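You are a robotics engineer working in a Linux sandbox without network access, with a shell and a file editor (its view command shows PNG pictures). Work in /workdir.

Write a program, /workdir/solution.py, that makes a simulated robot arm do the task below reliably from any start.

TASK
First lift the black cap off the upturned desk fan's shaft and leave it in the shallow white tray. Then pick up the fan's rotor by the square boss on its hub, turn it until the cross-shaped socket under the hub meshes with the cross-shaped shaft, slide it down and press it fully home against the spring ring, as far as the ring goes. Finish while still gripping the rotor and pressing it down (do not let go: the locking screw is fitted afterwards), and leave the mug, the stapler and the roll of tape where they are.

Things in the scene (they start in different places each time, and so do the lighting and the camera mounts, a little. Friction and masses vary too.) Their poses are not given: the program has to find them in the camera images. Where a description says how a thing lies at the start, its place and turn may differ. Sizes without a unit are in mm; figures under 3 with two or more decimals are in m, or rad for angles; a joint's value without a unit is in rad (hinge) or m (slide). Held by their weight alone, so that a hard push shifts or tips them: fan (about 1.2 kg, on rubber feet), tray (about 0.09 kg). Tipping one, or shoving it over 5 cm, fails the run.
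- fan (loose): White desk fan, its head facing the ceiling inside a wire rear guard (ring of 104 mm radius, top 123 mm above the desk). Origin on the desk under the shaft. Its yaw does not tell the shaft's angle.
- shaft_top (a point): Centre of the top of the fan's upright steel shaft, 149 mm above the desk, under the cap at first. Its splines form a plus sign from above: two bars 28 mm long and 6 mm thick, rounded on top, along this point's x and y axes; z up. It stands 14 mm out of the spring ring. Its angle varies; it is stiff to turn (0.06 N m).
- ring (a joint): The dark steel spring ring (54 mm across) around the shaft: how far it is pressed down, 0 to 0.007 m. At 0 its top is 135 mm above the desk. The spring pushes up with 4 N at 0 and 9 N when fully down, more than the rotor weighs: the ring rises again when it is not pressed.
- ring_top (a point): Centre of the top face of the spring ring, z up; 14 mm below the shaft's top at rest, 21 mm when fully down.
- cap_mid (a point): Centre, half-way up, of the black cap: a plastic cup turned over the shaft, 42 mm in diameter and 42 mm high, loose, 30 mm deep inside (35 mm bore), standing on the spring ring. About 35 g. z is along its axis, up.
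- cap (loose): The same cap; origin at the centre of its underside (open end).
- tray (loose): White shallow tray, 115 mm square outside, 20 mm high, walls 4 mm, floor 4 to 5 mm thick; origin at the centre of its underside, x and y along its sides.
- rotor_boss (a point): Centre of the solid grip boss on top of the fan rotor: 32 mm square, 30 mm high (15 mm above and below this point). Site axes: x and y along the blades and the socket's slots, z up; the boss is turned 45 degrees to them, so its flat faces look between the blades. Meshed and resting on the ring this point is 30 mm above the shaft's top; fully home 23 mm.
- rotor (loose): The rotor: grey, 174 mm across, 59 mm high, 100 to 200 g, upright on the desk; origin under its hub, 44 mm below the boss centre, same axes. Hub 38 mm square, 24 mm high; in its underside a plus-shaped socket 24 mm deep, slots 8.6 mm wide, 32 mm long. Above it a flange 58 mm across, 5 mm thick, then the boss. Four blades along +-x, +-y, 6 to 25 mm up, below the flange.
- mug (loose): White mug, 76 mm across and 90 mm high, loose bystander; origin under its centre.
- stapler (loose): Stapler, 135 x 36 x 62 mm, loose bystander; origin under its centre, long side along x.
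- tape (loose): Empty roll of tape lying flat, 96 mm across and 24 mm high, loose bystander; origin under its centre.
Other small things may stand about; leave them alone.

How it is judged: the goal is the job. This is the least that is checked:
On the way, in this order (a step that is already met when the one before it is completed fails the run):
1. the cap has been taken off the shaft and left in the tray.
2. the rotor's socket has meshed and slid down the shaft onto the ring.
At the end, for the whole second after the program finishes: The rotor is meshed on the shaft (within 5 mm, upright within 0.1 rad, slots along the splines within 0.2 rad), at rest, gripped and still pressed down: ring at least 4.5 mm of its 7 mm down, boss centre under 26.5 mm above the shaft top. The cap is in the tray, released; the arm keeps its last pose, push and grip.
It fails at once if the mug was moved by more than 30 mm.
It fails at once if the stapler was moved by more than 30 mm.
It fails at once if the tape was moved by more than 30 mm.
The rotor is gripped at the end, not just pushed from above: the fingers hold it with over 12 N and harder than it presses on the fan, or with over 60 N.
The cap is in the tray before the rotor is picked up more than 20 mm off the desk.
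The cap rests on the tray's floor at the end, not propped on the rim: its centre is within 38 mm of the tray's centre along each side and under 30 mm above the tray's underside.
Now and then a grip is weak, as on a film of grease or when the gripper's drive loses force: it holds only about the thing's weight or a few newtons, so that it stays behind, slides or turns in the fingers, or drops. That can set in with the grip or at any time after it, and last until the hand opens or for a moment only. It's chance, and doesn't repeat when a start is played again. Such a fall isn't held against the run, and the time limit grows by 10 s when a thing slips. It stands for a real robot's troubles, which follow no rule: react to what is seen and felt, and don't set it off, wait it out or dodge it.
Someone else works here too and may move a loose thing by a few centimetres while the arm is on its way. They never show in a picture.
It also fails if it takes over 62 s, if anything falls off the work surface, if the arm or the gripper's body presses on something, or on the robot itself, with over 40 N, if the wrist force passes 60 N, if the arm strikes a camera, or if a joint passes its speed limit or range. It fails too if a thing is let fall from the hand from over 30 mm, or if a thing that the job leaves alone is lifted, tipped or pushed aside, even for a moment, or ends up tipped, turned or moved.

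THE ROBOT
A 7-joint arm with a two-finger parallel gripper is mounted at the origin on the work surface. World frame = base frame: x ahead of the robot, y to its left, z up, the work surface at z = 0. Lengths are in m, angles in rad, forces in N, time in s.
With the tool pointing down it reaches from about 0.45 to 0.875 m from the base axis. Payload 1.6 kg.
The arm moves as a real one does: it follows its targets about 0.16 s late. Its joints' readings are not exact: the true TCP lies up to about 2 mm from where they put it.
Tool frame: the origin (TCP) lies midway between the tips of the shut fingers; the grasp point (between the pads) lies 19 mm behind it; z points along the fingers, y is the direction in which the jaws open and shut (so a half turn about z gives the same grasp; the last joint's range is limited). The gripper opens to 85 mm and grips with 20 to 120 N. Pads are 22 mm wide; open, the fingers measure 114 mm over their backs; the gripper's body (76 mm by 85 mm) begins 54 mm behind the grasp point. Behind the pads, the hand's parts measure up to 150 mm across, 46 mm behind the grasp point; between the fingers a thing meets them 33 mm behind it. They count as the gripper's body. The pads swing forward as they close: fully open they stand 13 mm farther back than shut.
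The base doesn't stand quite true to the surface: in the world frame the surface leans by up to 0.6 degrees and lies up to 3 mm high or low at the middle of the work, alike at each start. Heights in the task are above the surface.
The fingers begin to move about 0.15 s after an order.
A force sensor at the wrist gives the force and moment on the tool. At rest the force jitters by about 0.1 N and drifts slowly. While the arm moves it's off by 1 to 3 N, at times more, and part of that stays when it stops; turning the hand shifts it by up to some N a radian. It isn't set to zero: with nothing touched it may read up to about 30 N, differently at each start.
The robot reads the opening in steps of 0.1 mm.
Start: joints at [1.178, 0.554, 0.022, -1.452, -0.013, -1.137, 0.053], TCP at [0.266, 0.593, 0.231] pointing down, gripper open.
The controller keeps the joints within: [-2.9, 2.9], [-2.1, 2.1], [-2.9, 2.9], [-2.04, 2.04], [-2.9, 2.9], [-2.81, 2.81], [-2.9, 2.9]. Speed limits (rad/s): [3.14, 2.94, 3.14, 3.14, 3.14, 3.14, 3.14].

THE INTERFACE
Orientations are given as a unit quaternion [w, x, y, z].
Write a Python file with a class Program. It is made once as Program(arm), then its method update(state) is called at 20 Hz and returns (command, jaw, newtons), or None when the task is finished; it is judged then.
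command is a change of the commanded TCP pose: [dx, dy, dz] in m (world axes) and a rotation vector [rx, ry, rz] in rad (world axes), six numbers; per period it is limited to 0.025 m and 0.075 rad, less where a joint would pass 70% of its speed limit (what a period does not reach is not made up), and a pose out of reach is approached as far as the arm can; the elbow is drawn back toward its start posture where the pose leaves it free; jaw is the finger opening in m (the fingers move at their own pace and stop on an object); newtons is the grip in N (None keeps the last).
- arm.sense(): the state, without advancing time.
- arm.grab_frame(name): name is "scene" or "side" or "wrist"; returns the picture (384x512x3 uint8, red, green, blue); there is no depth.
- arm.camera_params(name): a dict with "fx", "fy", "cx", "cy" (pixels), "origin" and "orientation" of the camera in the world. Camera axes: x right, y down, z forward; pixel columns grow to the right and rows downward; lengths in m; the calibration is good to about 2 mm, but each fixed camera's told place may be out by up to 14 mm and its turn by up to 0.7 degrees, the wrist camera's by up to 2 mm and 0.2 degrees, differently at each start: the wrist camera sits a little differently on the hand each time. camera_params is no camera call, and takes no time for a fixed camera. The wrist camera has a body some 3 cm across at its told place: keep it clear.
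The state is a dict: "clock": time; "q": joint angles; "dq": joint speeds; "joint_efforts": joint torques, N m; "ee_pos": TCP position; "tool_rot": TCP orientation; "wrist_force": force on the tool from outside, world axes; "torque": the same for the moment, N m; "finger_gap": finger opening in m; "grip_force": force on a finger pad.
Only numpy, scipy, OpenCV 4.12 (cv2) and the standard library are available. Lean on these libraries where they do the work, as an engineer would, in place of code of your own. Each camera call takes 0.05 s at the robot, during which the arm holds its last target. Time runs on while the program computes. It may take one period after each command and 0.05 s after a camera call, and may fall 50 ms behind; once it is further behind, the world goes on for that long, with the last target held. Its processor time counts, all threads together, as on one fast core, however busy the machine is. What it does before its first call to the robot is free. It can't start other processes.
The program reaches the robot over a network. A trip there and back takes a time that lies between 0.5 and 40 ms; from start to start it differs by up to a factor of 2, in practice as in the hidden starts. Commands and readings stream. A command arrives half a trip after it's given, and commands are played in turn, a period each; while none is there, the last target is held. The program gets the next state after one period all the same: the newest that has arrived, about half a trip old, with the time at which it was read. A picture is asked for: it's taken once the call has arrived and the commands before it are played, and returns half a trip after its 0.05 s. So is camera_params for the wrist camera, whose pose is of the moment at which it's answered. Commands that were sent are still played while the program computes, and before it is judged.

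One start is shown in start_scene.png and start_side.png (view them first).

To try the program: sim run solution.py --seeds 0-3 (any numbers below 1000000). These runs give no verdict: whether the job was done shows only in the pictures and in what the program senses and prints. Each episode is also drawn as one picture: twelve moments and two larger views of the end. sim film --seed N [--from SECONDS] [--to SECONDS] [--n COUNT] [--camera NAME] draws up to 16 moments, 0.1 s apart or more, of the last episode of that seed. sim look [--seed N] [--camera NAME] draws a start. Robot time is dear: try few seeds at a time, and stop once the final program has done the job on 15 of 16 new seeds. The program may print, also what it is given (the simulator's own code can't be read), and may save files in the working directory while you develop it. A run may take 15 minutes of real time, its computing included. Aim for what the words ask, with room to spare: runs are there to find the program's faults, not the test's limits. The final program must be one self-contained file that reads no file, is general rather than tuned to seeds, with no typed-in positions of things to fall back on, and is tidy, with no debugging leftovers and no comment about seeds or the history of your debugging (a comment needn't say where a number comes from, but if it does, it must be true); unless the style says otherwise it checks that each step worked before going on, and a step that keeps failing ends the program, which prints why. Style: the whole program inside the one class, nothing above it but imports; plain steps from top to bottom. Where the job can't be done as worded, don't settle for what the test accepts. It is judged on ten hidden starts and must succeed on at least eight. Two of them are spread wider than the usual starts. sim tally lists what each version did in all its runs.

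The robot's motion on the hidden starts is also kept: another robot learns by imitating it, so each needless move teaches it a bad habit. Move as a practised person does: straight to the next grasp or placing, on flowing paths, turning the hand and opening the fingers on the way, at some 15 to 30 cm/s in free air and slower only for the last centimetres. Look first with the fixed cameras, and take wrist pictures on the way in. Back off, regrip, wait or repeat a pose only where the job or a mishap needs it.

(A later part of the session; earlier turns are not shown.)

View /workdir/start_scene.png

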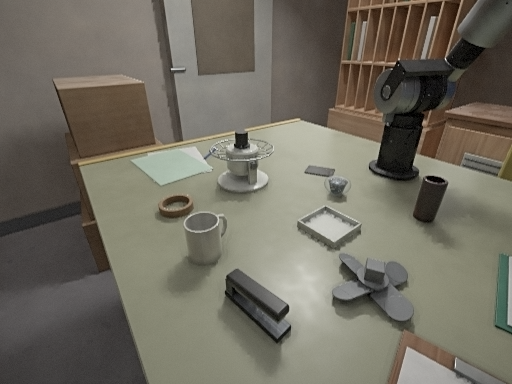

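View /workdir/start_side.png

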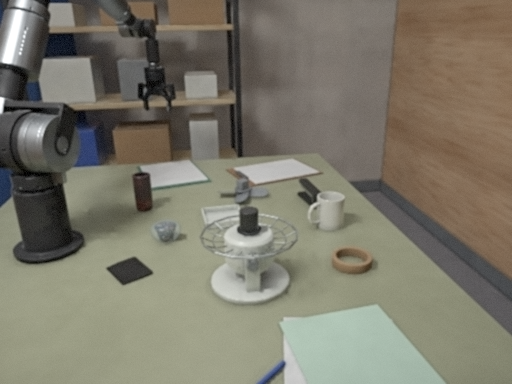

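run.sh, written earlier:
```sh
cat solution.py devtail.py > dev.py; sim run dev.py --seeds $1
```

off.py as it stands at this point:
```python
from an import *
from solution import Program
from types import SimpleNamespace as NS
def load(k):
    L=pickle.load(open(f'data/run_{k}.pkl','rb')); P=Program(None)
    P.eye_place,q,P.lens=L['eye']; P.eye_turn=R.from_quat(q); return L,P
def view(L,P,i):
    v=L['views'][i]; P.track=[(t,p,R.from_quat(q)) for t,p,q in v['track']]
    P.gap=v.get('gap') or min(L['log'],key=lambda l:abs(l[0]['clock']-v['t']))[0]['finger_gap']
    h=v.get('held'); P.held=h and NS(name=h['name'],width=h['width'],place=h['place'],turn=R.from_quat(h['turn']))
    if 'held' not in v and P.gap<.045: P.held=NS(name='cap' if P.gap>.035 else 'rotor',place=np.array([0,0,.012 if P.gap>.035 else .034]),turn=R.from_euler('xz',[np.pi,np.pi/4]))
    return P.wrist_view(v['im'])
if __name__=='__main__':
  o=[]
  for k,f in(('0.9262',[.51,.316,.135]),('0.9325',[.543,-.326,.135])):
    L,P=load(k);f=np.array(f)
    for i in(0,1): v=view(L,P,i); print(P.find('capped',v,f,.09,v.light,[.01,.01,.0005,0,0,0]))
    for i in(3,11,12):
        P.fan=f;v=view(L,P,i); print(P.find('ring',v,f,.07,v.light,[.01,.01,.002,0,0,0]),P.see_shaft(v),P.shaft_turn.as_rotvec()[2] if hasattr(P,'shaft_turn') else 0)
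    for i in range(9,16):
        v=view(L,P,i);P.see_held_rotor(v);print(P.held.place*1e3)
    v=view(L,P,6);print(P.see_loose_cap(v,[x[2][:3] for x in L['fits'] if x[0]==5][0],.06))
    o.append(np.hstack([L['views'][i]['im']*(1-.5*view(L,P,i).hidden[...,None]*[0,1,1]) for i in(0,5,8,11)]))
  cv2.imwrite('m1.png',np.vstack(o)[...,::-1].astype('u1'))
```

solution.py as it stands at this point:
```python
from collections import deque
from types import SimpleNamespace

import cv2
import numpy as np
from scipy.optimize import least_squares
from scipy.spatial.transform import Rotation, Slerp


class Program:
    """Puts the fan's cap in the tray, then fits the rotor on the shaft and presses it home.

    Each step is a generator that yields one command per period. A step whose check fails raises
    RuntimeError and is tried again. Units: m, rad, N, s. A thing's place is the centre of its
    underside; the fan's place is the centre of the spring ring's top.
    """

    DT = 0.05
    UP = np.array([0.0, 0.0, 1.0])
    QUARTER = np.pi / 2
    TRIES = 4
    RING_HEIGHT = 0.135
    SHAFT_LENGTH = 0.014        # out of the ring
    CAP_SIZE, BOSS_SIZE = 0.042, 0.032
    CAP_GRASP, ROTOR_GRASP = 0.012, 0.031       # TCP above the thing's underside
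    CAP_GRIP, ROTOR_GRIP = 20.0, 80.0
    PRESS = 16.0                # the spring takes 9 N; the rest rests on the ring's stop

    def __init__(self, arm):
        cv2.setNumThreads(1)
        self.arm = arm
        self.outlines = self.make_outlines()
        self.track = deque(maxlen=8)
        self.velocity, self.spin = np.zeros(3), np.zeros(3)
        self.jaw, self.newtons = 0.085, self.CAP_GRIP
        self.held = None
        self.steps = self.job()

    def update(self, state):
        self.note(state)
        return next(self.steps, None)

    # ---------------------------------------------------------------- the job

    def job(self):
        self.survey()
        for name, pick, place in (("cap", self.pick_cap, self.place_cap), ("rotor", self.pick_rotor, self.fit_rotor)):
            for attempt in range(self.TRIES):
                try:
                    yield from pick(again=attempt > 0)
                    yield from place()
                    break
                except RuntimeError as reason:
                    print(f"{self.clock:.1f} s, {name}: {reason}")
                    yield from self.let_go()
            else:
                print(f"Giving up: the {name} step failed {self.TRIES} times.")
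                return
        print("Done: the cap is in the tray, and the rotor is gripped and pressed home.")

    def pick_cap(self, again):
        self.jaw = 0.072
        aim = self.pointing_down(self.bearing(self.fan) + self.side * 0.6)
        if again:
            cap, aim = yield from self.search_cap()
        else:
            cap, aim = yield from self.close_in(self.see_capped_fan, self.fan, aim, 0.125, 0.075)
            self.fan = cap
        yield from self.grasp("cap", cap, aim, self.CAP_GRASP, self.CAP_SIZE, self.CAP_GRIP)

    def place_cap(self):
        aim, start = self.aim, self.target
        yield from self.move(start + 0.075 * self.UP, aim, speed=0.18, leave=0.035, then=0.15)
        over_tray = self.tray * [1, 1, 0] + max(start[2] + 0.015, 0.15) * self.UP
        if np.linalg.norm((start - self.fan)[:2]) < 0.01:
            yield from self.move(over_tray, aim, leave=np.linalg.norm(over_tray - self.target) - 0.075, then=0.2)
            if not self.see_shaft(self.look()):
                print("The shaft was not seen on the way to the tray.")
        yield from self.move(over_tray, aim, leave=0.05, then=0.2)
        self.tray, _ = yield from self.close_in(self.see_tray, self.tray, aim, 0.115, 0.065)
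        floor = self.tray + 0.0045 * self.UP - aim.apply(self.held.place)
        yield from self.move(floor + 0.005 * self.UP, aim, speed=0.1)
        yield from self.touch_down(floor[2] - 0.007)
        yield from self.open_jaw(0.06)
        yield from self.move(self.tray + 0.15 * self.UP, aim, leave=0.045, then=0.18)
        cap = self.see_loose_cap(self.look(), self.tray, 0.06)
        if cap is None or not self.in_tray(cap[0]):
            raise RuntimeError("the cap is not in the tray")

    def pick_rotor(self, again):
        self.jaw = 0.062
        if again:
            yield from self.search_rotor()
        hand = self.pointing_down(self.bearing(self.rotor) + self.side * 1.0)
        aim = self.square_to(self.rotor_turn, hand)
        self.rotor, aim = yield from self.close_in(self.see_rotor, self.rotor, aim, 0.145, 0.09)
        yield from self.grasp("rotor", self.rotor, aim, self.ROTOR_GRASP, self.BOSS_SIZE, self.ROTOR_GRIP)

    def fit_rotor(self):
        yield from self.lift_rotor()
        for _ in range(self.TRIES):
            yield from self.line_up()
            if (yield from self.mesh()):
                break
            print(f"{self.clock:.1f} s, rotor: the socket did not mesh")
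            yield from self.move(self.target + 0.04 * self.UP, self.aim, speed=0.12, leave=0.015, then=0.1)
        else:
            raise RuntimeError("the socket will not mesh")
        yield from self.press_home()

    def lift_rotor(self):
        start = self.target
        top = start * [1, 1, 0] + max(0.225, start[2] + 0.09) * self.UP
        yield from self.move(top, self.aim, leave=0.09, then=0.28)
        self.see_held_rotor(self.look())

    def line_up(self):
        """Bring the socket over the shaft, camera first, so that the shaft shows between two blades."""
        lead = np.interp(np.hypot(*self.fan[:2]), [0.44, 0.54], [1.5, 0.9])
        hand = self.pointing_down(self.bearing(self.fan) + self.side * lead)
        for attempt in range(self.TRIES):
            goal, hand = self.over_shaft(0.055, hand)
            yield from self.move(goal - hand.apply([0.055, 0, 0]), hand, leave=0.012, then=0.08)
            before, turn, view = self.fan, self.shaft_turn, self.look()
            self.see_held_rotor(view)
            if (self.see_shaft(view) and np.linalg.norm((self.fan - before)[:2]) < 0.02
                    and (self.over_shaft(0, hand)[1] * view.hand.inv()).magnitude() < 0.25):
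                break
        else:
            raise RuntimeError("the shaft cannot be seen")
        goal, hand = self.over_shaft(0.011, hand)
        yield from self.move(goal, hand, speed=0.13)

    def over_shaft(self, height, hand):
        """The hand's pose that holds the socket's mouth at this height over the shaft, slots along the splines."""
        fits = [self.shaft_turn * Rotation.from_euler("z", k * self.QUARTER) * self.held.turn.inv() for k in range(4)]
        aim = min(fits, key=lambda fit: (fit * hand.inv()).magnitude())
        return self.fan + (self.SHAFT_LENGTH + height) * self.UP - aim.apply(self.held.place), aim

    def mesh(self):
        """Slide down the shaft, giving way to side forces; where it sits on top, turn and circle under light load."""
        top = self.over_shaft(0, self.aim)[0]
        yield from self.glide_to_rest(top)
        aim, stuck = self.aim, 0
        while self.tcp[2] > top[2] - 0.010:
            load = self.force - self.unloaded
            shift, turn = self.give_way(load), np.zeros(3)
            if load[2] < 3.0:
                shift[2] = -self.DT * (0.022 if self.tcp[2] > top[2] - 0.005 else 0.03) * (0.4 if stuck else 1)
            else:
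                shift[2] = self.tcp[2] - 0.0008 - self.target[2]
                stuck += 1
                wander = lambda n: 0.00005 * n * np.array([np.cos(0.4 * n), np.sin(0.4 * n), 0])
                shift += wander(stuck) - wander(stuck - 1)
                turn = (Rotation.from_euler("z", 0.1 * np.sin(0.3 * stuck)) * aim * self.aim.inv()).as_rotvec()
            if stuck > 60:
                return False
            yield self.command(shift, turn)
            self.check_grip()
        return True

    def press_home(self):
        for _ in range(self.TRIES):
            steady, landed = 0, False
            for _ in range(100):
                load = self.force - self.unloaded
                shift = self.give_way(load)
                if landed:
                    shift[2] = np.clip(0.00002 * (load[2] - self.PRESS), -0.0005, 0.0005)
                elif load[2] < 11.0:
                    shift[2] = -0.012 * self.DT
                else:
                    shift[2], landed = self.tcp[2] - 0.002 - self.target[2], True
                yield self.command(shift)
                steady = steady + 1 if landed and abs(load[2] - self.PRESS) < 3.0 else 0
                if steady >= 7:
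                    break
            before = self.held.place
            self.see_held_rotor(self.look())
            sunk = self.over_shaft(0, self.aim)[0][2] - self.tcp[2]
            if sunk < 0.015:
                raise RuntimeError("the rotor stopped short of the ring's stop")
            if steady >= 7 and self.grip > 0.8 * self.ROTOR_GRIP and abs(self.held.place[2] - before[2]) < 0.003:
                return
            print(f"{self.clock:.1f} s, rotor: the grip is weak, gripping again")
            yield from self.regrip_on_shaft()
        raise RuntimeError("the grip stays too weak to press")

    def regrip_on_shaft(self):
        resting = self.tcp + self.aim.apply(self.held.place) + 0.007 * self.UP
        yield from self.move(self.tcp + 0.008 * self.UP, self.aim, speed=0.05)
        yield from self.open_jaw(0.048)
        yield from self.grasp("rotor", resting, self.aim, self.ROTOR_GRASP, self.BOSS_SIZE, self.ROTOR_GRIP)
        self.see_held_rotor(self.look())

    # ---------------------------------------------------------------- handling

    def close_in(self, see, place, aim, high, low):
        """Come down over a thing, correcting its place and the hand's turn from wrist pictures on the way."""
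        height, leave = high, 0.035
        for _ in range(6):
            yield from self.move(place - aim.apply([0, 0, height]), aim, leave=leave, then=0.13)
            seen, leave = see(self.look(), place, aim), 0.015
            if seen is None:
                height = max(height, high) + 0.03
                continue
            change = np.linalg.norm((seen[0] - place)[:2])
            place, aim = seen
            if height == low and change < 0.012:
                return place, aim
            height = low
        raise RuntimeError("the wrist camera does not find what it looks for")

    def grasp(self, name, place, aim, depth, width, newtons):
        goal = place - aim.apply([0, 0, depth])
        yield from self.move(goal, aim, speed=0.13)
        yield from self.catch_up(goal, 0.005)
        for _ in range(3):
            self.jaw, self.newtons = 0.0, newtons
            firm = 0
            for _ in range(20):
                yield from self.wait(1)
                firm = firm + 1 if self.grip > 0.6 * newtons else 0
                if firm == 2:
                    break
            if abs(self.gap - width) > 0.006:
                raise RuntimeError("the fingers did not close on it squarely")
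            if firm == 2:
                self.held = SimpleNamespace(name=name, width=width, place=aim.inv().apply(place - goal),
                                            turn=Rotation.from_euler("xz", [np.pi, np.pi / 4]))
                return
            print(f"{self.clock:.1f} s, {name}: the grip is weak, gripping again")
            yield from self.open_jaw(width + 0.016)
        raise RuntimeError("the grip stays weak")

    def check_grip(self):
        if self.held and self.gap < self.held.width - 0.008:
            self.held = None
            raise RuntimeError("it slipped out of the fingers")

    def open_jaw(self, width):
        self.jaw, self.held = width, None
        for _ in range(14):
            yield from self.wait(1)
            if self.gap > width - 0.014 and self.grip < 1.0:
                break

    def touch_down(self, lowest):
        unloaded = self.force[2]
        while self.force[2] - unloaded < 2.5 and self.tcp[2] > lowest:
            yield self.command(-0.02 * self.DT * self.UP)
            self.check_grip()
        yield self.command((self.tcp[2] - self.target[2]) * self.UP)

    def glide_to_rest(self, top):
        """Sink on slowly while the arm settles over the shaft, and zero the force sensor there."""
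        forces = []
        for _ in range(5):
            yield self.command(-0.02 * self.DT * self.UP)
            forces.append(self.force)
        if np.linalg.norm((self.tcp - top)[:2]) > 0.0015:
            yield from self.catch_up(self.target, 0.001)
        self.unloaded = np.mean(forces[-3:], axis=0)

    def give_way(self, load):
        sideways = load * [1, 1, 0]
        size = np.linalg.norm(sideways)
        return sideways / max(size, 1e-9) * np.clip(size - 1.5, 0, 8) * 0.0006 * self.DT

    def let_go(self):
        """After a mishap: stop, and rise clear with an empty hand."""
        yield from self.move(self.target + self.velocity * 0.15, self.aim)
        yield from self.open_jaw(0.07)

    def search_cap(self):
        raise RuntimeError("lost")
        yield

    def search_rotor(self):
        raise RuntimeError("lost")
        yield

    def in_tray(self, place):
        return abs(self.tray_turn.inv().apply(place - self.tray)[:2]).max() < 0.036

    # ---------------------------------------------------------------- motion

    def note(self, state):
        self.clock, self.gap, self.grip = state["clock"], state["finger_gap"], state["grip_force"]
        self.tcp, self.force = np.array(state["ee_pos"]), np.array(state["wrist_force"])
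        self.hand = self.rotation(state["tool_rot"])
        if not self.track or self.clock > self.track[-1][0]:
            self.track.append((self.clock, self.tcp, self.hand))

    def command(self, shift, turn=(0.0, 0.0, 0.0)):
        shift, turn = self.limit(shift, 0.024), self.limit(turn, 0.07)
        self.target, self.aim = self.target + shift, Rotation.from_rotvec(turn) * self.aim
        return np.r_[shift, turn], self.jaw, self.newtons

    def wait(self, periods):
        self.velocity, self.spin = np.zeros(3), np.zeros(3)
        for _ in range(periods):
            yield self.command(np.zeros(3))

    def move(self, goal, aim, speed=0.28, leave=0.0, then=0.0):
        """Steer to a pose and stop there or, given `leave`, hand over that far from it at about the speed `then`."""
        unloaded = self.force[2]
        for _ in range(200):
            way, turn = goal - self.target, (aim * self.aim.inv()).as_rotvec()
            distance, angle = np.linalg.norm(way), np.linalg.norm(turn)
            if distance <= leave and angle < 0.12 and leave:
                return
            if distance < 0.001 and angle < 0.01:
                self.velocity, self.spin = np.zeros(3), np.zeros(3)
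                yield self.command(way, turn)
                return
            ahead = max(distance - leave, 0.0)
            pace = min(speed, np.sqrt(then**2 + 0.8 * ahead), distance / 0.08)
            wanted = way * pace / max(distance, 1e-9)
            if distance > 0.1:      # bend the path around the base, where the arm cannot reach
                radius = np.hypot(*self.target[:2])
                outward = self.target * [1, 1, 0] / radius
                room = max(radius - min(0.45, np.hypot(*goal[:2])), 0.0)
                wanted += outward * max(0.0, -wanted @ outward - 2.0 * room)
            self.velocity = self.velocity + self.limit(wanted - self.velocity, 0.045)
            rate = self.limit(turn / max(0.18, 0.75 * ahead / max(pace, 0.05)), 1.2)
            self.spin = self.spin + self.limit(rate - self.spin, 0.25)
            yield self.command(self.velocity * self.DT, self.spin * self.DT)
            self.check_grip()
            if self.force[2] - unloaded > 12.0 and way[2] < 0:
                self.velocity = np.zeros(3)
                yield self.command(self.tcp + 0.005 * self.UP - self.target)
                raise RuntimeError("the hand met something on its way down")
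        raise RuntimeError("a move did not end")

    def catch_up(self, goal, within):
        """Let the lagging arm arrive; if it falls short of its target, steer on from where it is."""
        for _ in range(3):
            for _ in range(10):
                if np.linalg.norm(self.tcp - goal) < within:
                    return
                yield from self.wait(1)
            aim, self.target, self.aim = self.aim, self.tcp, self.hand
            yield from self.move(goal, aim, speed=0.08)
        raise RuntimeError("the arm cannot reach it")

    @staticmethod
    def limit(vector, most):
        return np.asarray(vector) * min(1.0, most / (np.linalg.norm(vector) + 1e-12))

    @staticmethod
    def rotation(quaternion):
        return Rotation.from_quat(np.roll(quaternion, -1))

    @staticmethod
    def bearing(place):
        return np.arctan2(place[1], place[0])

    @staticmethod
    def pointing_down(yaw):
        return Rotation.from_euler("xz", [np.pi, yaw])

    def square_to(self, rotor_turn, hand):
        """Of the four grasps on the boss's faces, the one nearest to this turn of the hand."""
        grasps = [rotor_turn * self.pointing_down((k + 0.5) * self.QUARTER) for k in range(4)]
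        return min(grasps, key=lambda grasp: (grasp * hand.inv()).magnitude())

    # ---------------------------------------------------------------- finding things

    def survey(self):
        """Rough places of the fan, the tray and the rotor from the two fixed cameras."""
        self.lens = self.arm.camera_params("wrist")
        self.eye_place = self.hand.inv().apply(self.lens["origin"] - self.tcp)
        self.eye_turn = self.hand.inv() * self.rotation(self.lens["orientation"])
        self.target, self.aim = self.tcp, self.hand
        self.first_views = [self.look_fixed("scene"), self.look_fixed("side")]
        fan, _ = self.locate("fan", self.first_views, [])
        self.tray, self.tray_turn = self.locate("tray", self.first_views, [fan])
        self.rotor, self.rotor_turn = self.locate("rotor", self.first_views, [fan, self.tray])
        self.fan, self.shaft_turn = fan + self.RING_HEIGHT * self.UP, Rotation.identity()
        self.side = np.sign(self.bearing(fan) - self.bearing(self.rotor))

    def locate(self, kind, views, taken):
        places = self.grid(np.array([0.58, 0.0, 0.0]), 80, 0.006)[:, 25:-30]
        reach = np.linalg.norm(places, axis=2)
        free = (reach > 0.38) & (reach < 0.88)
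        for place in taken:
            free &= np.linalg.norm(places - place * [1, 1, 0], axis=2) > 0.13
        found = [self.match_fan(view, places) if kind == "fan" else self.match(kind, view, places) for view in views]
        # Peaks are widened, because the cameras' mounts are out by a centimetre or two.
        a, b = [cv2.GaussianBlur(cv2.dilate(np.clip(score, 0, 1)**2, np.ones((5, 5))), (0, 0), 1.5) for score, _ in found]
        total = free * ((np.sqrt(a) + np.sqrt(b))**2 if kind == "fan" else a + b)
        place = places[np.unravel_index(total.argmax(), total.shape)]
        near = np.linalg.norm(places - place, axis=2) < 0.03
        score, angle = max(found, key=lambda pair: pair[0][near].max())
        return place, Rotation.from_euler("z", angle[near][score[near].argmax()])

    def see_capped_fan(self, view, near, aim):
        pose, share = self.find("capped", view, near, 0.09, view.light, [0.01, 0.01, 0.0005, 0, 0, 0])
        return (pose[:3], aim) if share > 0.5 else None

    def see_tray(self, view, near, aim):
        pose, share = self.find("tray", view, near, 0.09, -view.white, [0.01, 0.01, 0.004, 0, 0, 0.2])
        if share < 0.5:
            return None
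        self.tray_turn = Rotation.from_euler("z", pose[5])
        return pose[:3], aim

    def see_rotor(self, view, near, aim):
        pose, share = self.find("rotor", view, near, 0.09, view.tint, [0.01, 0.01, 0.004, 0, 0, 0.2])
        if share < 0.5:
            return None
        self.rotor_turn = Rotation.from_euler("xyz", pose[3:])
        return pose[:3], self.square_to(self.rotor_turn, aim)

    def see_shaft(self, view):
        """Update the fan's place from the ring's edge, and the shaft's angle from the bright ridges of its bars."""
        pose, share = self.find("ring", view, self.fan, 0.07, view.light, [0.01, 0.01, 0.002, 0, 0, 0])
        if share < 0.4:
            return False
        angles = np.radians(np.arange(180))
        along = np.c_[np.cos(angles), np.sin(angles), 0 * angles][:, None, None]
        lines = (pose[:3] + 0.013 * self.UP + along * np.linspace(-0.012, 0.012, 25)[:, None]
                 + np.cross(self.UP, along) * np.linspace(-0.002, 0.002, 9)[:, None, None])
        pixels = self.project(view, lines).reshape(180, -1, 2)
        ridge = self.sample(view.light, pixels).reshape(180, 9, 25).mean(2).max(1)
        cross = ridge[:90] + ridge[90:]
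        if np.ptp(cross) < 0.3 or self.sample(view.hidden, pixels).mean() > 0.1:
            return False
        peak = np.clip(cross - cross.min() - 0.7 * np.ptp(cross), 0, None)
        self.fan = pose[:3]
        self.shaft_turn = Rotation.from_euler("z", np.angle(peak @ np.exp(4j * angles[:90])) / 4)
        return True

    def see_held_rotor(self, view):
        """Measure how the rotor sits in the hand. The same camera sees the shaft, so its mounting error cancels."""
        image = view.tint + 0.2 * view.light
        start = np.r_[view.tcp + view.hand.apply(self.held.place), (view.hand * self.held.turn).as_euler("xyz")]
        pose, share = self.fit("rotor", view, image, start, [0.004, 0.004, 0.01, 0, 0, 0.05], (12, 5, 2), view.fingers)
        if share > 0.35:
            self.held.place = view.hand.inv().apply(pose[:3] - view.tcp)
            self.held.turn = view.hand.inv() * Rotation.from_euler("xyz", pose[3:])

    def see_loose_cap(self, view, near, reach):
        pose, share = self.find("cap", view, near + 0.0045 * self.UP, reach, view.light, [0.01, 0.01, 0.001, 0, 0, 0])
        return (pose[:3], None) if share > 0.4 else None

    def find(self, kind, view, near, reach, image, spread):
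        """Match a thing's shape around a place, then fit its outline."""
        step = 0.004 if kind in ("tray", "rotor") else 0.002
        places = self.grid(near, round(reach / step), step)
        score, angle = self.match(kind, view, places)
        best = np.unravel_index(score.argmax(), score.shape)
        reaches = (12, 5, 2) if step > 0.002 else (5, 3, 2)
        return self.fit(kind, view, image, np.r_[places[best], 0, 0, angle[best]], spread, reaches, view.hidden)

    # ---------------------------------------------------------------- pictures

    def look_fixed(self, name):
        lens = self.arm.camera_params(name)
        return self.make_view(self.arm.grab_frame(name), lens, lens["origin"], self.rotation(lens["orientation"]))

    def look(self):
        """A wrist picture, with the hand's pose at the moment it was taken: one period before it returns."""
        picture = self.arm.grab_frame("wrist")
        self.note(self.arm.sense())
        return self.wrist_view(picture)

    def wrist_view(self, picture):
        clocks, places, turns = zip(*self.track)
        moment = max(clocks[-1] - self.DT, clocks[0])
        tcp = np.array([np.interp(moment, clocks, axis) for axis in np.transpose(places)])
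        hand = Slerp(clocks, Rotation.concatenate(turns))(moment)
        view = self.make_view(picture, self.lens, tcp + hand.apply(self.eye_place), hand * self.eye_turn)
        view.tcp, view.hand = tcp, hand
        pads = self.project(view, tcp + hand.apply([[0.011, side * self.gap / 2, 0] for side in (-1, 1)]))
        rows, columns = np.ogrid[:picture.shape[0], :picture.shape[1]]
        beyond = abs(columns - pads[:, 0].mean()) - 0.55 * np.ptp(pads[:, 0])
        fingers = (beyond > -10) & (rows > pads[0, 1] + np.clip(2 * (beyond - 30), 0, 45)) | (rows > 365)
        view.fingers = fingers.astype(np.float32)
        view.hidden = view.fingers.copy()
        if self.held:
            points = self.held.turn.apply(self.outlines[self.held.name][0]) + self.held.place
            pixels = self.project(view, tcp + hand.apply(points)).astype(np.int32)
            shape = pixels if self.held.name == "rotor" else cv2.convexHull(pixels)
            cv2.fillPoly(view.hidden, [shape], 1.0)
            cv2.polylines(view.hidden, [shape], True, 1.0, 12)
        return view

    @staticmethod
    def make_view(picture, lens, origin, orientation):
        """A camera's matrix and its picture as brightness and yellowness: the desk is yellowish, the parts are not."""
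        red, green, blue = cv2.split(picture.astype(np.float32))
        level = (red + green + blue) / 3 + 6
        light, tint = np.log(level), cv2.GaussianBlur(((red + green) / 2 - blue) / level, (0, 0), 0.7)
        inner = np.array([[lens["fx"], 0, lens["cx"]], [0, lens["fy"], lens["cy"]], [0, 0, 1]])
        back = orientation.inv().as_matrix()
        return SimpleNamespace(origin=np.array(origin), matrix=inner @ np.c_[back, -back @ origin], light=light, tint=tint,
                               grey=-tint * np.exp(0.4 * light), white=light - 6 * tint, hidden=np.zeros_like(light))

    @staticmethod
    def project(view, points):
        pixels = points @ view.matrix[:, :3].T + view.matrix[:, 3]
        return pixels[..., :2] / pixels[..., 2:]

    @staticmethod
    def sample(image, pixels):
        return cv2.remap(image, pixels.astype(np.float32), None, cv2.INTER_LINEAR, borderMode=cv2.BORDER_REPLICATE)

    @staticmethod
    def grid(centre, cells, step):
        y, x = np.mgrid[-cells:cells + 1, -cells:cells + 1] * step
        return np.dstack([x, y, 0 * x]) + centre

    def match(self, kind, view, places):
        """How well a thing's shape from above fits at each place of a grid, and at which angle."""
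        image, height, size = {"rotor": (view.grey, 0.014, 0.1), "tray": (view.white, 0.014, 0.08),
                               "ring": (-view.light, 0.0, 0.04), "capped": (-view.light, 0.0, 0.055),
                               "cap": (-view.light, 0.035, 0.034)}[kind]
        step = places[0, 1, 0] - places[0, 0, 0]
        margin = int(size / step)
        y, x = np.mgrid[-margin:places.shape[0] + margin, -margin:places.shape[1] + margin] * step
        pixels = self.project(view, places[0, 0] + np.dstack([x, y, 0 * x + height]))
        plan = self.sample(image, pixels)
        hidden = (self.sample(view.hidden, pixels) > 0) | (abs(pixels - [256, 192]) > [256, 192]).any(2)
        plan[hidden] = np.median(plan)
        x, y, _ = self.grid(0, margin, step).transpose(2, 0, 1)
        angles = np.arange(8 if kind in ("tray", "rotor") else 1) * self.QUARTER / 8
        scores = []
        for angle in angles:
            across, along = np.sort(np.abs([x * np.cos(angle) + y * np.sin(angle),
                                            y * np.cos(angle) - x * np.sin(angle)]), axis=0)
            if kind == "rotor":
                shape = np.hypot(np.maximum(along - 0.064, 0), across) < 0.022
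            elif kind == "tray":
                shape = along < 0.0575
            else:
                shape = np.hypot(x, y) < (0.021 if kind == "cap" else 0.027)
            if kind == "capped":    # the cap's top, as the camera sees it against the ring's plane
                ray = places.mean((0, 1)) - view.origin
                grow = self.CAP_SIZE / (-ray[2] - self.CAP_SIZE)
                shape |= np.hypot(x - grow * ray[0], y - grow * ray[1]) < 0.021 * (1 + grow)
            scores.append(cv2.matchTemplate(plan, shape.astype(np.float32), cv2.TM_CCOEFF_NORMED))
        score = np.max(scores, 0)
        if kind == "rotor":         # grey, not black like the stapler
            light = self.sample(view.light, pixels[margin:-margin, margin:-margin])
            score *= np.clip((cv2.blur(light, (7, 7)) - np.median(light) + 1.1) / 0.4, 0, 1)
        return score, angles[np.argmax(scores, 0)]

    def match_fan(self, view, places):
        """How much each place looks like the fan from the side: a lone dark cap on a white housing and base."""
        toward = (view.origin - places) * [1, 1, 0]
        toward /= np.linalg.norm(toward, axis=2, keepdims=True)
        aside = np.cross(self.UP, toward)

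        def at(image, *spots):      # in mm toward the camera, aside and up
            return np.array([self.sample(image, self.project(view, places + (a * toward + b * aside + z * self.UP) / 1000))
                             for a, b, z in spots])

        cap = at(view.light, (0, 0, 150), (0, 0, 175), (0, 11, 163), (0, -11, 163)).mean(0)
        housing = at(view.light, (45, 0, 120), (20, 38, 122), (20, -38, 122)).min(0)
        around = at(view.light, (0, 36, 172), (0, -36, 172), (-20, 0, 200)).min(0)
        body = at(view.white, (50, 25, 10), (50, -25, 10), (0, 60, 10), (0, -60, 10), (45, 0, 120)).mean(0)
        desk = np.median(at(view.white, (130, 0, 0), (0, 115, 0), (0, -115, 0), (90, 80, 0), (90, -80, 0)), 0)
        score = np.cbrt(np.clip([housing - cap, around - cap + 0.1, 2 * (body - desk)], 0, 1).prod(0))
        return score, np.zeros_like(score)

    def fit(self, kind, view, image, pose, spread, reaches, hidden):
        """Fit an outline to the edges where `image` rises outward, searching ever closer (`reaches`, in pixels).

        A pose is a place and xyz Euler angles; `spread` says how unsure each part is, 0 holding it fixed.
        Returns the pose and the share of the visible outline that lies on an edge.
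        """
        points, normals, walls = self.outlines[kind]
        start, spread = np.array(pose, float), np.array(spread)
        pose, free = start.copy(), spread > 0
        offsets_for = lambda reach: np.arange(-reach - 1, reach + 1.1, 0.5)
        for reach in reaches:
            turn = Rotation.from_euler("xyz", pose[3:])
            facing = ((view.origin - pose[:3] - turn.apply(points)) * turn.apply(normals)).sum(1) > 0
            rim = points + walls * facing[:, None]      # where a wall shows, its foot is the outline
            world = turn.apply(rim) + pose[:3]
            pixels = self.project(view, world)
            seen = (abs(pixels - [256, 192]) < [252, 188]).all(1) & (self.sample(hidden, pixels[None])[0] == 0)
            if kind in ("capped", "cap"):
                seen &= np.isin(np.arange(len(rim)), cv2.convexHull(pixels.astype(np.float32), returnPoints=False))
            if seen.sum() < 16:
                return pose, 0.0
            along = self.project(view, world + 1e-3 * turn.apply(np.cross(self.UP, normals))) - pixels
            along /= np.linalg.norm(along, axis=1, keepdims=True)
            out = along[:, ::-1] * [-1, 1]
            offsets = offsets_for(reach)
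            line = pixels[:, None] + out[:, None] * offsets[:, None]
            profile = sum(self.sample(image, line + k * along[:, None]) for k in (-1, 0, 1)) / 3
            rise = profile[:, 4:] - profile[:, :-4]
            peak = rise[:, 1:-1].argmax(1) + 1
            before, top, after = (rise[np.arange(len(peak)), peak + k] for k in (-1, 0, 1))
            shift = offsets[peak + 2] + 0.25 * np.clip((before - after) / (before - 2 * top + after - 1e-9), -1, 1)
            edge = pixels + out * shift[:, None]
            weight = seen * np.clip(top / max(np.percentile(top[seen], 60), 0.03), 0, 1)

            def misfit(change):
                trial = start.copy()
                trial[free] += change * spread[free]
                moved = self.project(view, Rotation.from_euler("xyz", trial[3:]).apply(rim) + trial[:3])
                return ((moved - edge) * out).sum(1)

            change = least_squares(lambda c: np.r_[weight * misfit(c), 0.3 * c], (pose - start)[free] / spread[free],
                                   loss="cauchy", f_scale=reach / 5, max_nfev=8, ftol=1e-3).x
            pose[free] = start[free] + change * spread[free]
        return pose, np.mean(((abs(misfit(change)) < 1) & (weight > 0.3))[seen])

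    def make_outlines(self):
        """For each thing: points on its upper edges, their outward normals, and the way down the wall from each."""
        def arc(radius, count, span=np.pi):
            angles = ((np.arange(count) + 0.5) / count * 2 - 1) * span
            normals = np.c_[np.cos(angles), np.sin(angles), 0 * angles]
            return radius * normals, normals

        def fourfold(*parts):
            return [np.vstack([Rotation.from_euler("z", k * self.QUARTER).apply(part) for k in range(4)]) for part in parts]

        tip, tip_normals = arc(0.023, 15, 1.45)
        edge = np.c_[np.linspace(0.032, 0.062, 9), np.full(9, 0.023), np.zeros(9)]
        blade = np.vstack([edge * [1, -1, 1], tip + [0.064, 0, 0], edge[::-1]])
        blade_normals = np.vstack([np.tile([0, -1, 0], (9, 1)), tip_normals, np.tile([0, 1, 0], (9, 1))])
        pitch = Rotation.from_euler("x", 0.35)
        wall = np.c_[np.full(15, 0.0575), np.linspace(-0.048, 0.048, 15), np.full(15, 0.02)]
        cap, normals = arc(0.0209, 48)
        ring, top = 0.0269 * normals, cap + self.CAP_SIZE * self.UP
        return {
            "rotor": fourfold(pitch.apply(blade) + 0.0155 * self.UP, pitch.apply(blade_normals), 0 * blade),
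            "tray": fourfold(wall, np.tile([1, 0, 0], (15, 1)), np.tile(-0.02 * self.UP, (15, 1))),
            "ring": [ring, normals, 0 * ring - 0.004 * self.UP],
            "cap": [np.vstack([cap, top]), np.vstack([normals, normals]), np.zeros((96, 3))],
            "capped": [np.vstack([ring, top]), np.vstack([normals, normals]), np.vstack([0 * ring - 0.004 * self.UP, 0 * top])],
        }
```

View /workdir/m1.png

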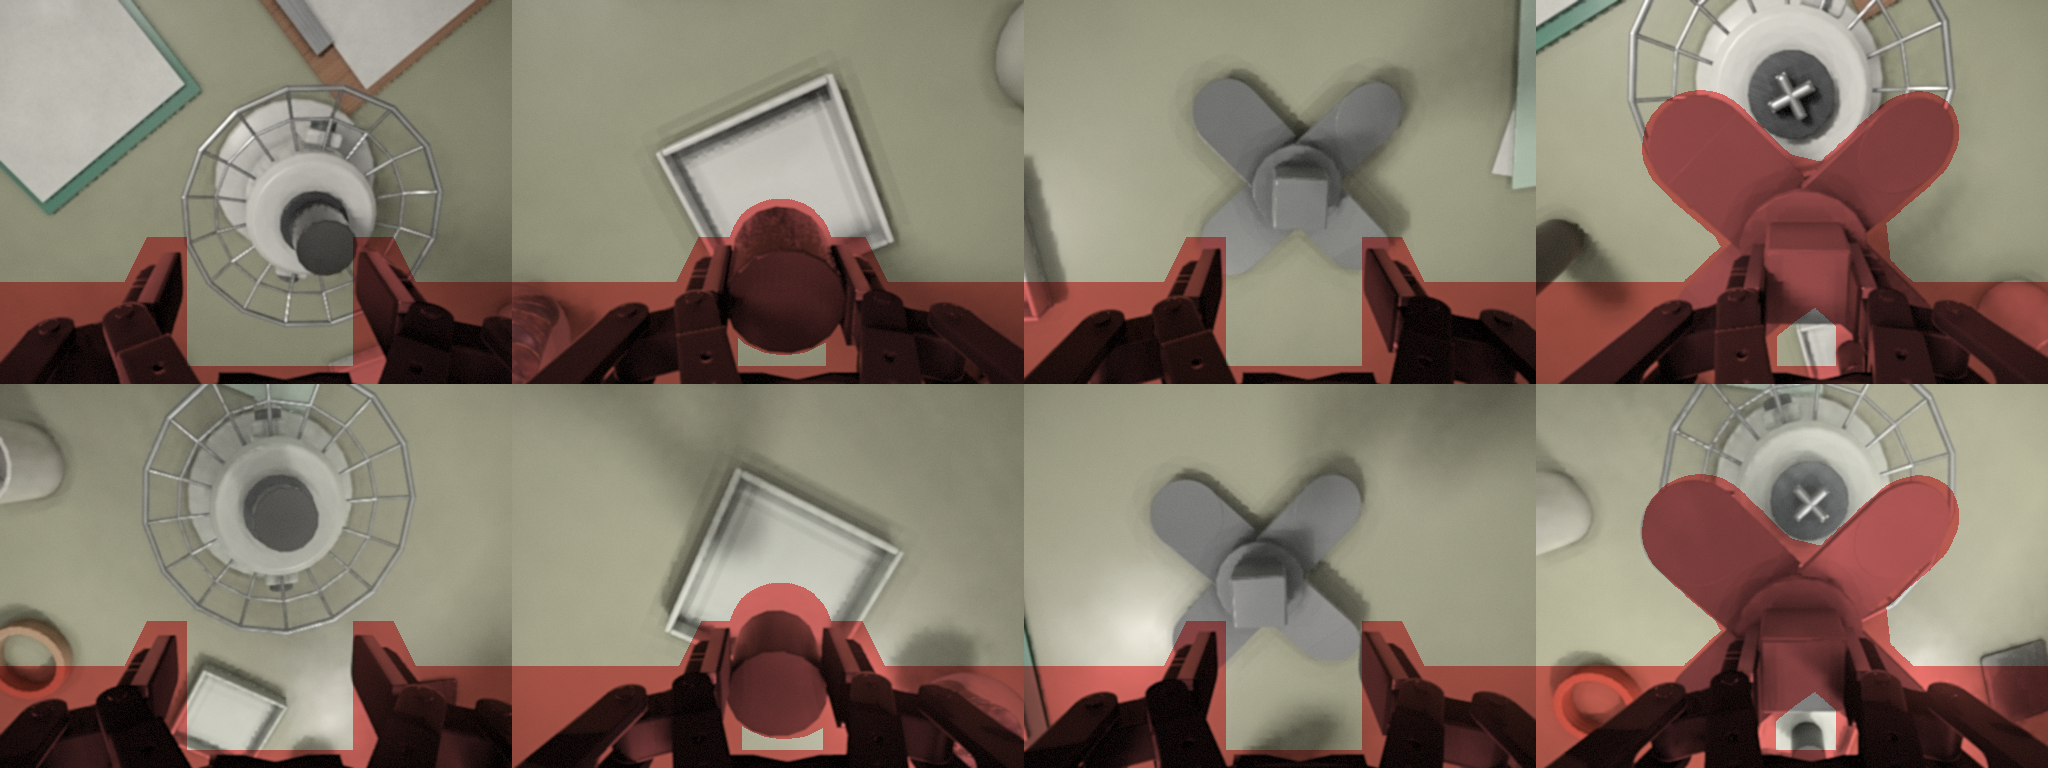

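```bash
cd /workdir; python3 - <<'E'
s=open('solution.py').read()
def rep(a,b,n=1):
    global s
    assert s.count(a)>=1,a
    s=s.replace(a,b)
rep('''        reaches = (12, 5, 2) if step > 0.002 else (5, 3, 2)
        return self.fit(kind, view, image, np.r_[places[best], 0, 0, angle[best]], spread, reaches, view.hidden)
''','''        place, reaches = places[best], (12, 5, 2)
        if step == 0.002:
            place, reaches = self.snap(kind, view, place), (2.5, 2, 1.5)
        return self.fit(kind, view, image, np.r_[place, 0, 0, angle[best]], spread, reaches, view.hidden)

    def snap(self, kind, view, place):
        """The place nearby where most of a dark, round outline has an edge, however faint: its shadow has fewer."""
        points, normals, _ = self.outlines[kind]
        places = self.grid(place, 12, 0.0005).reshape(-1, 1, 3)
        inside, outside = (self.project(view, places + points + normals * gap) for gap in (-0.001, 0.001))
        rise = self.sample(view.light, outside) - self.sample(view.light, inside)
        votes = np.sqrt(np.clip(rise, 0, 0.4)) * (1 - self.sample(view.hidden, outside))
        return places[votes.sum(1).argmax(), 0]
''')
rep('view, near, 0.09, view.light, [0.01, 0.01, 0.0005, 0, 0, 0])','view, self.at_ring_height(near), 0.09, view.level, [0.01, 0.01, 0.003, 0, 0, 0])')
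rep('view, self.fan, 0.07, view.light, [0.01, 0.01, 0.002, 0, 0, 0])','view, self.at_ring_height(self.fan), 0.07, view.level, [0.01, 0.01, 0.004, 0, 0, 0])')
rep('''    def see_tray(''','''    def at_ring_height(self, place):
        return np.r_[place[:2], self.RING_HEIGHT]

    def see_tray(''')
rep('light=light, tint=tint,\n','level=level / 150,\n                               light=light, tint=tint,\n')
rep('loss="cauchy", f_scale','bounds=(-2, 2), loss="cauchy", f_scale')
rep('(pose - start)[free] / spread[free],','np.clip((pose - start)[free] / spread[free], -2, 2),')
a=s.index('        pose, share = self.find("cap", view');b=s.index('    def find(')
s=s[:a]+'''        places = self.grid(near, round(reach / 0.002), 0.002)
        score, _ = self.match("cap", view, places)
        return (places[np.unravel_index(score.argmax(), score.shape)], score.max()) if score.max() > 0.45 else None

'''+s[b:]
rep('"cap": (-view.light, 0.035, 0.034)','"cap": (-view.light, 0.04, 0.034)')
rep("0.0269 * normals","0.0268 * normals");rep("arc(0.0209","arc(0.0208")
open('solution.py','w').write(s)
E
sed -i 's/v.light,\[.01,.01,.0005/v.level,[.01,.01,.003/; s/v.light,\[.01,.01,.002/v.level,[.01,.01,.004/' off.py; python3 off.py
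```

```text
(array([0.5022, 0.3171, 0.1332, 0.    , 0.    , 0.    ]), np.float64(0.8181818181818182))
(array([0.503 , 0.3176, 0.1341, 0.    , 0.    , 0.    ]), np.float64(0.64))
(array([0.5016, 0.3189, 0.1353, 0.    , 0.    , 0.    ]), np.float64(0.7083333333333334)) True 0.2638258230511672
(array([0.5021, 0.3194, 0.1342, 0.    , 0.    , 0.    ]), np.float64(0.7555555555555555)) True 0.26395298013233626
(array([0.5022, 0.3179, 0.1352, 0.    , 0.    , 0.    ]), np.float64(0.95)) False 0.26395298013233626
[ 1.0894 -0.9121 29.968 ]
[ 0.4758 -0.3426 33.9246]
[ 0.3901 -0.4239 33.6631]
[ 0.235  -0.4182 33.6491]
[ 0.2609 -0.3402 33.6698]
[ 0.2368 -0.4191 33.525 ]
[ 0.1431 -0.529  33.721 ]
(array([ 0.5088, -0.0038, -0.0019]), np.float32(0.7961652))
(array([ 0.5344, -0.3206,  0.1309,  0.    ,  0.    ,  0.    ]), np.float64(0.84))
(array([ 0.5341, -0.3197,  0.129 ,  0.    ,  0.    ,  0.    ]), np.float64(0.82))
(array([ 0.5348, -0.3195,  0.1298,  0.    ,  0.    ,  0.    ]), np.float64(0.9791666666666666)) True -0.5793934586534114
(array([ 0.535 , -0.3197,  0.1291,  0.    ,  0.    ,  0.    ]), np.float64(0.9574468085106383)) True -0.5819678841749434
(array([ 0.5355, -0.3205,  0.135 ,  0.    ,  0.    ,  0.    ]), 0.0) False -0.5819678841749434
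[ 0.8425 -3.1322 31.6413]
[ 0.3012 -2.629  32.1879]
[ 0.505  -2.5869 32.6121]
[ 0.4042 -2.5629 32.165 ]
[ 0.514  -2.5948 32.3754]
[ 0.5306 -2.5689 32.3773]
[ 0.4559 -2.3511 32.1459]
(array([ 0.4644, -0.0369, -0.0039]), np.float32(0.5706047))
```

```bash
cd /workdir; sed -i 's/0.0268 \* normals/0.0266 * normals/; s/arc(0.0208/arc(0.0207/; s/pitch.apply(blade) + 0.0155/pitch.apply(blade) + 0.017/; s/self.CAP_GRASP, ROTOR_GRASP = 0.012, 0.031/XX/' solution.py; bash run.sh 0-3
```

```text
seed 0: ran (17.77 s)
  peaks (forces smoothed over 0.04 s; joint_speed as a share of its limit): {'wrist_N': 40.24, 'joint_speed': 0.21}
  printed:
    rough [0.502 0.324 0.135] [0.502 0.    0.   ] [ 0.538 -0.258  0.   ]
    1.58 v0 capped [502.3 317.7 134. ] [0. 0. 0.] 0.79 32ms
    1.99 v1 capped [502.8 317.1 132.9] [0. 0. 0.] 0.72 31ms
    4.05 v2 ring [501.9 318.6 136.3] [0. 0. 0.] 0.77 27ms
       shaft True 0.263
    5.06 v3 tray [510.6   4.4   0. ] [0.    0.    0.019] 1.00 24ms
    5.47 v4 tray [510.8   4.   -2.2] [0.    0.    0.019] 1.00 28ms
    8.81 v6 rotor [ 550.1 -250.7   -3.3] [0.    0.    0.713] 0.85 20ms
    9.22 v7 rotor [ 550.5 -249.6   -4.5] [0.    0.    0.715] 0.94 24ms
    11.04 v8 rotor [ 550.3 -248.9   73.7] [ 0.001  0.001 -0.858] 0.76 35ms
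       held [ 0.  -0.7 30.8] [-0.  0. -1.]
    13.31 v9 rotor [478.3 243.7 204.7] [ 0.    -0.002  0.246] 0.71 27ms
       held [-0.2 -0.7 30.5] [-0. -0. -1.]
    13.31 v9 ring [501.5 319.9 136.3] [0. 0. 0.] 0.71 27ms
       shaft True 0.263
    16.48 v10 rotor [502.  320.  130.4] [ 0.    -0.003  0.261] 0.61 15ms
       held [-0.1 -0.7 30.2] [ 0. -0. -1.]
    Done: the cap is in the tray, and the rotor is gripped and pressed home.
    log 0.9262
seed 1: ran (20.03 s)
  peaks (forces smoothed over 0.04 s; joint_speed as a share of its limit): {'wrist_N': 43.11, 'joint_speed': 0.21}
  printed:
    rough [ 0.544 -0.324  0.135] [ 0.472 -0.048  0.   ] [0.424 0.252 0.   ]
    3.80 v0 capped [ 534.8 -320.9  132.8] [0. 0. 0.] 0.84 27ms
    4.22 v1 capped [ 533.3 -320.2  129. ] [0. 0. 0.] 0.68 27ms
    6.28 v2 ring [ 534.9 -319.5  131.3] [0. 0. 0.] 1.00 18ms
       shaft True -0.578
    7.13 v3 tray [462.5 -41.1  -2. ] [ 0.     0.    -0.023] 1.00 27ms
    7.55 v4 tray [462.3 -42.5  -3.9] [ 0.     0.    -0.022] 1.00 39ms
    10.82 v6 rotor [416.6 258.3   0.6] [0.    0.    1.072] 0.80 24ms
    11.23 v7 rotor [416.8 258.5   0.5] [0.    0.    1.073] 0.96 35ms
    13.00 v8 rotor [418.7 258.8  75.7] [-0.002 -0.    -2.068] 0.64 31ms
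       held [ 0.1 -2.1 33.2] [-0. -0. -1.]
    15.32 v9 rotor [ 517.9 -242.3  199.9] [ 0.001 -0.    -2.152] 0.57 15ms
       held [ 0.  -2.  32.9] [-0. -0. -1.]
    15.32 v9 ring [ 535.5 -320.6  130.7] [0. 0. 0.] 1.00 20ms
       shaft True -0.576
    18.73 v10 rotor [ 535.9 -320.7  123.6] [ 0.002 -0.001 -2.152] 0.53 19ms
       held [-0.1 -2.2 32.4] [-0. -0. -1.]
    Done: the cap is in the tray, and the rotor is gripped and pressed home.
    log 0.9325
seed 2: ran (17.08 s)
  peaks (forces smoothed over 0.04 s; joint_speed as a share of its limit): {'wrist_N': 34.09, 'joint_speed': 0.19}; upsets: ['tray was moved 19 mm at 4.7 s']
  printed:
    rough [0.478 0.27  0.135] [0.586 0.024 0.   ] [ 0.478 -0.198  0.   ]
    1.70 v0 capped [465.5 246.1 132.8] [0. 0. 0.] 0.95 32ms
    2.11 v1 capped [464.  248.  132.2] [0. 0. 0.] 0.94 19ms
    4.17 v2 ring [464.7 246.5 132.2] [0. 0. 0.] 0.83 23ms
       shaft True -0.225
    4.99 v3 tray [601.2  -5.3  -2.8] [0.    0.    0.059] 1.00 27ms
    5.46 v4 tray [600.8  -5.4  -3.6] [0.    0.    0.058] 1.00 35ms
    8.48 v6 rotor [ 463.3 -222.5   -4.5] [0.    0.    0.119] 0.74 38ms
    8.95 v7 rotor [ 462.7 -222.9   -5.7] [0.    0.    0.117] 0.78 21ms
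    10.76 v8 rotor [ 462.4 -221.4   70.1] [0.002 0.    0.109] 0.76 39ms
       held [ 1.  -0.8 30.2] [-0. -0. -1.]
    12.68 v9 rotor [492.1 175.1 200.9] [-0.001 -0.001  1.326] 0.56 32ms
       held [ 1.6 -0.8 29.3] [-0. -0. -1.]
    12.68 v9 ring [465.7 250.1 134.6] [0. 0. 0.] 0.75 23ms
       shaft True -0.225
    15.78 v10 rotor [465.9 249.8 129.6] [-0.002 -0.002  1.343] 0.41 16ms
       held [ 1.2 -1.  29.5] [-0. -0. -1.]
    Done: the cap is in the tray, and the rotor is gripped and pressed home.
    log 0.9430
seed 3: ran (19.63 s, 0.05 s of it while the program computed)
  peaks (forces smoothed over 0.04 s; joint_speed as a share of its limit): {'wrist_N': 43.19, 'joint_speed': 0.22}; upsets: ['tray was moved 25 mm at 2.0 s']
  printed:
    rough [ 0.394 -0.198  0.135] [0.484 0.102 0.   ] [0.49  0.294 0.   ]
    3.60 v0 capped [ 393.8 -193.9  131.5] [0. 0. 0.] 0.84 40ms
    4.01 v1 capped [ 393.6 -192.8  129.7] [0. 0. 0.] 0.72 24ms
    6.07 v2 ring [ 394.5 -192.5  130.6] [0. 0. 0.] 0.98 35ms
       shaft True 0.242
    7.03 v3 tray [467.3 125.2  -0.3] [0.    0.    0.052] 0.94 36ms
    7.50 v4 tray [467.1 121.6  -1.8] [0.    0.    0.053] 1.00 27ms
    10.28 v6 rotor [485.4 302.2   4. ] [0.    0.    0.641] 0.74 35ms
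    10.69 v7 rotor [484.7 303.2   1.5] [0.    0.    0.647] 0.73 39ms
    12.41 v8 rotor [484.4 303.9  66. ] [-0.002  0.001 -0.937] 0.78 39ms
       held [-0.3 -1.3 30.4] [ 0.  0. -1.]
    14.47 v9 rotor [ 430.7 -122.3  198. ] [ 0.001  0.002 -2.845] 0.71 32ms
       held [ 0.3 -1.1 30.9] [ 0.  0. -1.]
    14.47 v9 ring [ 394.3 -194.6  131.1] [0. 0. 0.] 0.98 20ms
       shaft True 0.238
    18.33 v10 rotor [ 394.6 -194.5  124.9] [-0.     0.001 -2.907] 0.55 16ms
       held [ 0.2 -1.1 31. ] [ 0.  0. -1.]
    Done: the cap is in the tray, and the rotor is gripped and pressed home.
    log 0.9448
seed 0 drawn, picture: /workdir/pics/film_35_0.png
seed 1 drawn, picture: /workdir/pics/film_35_1.png
seed 2 drawn, picture: /workdir/pics/film_35_2.png
seed 3 drawn, picture: /workdir/pics/film_35_3.png
4 run
```

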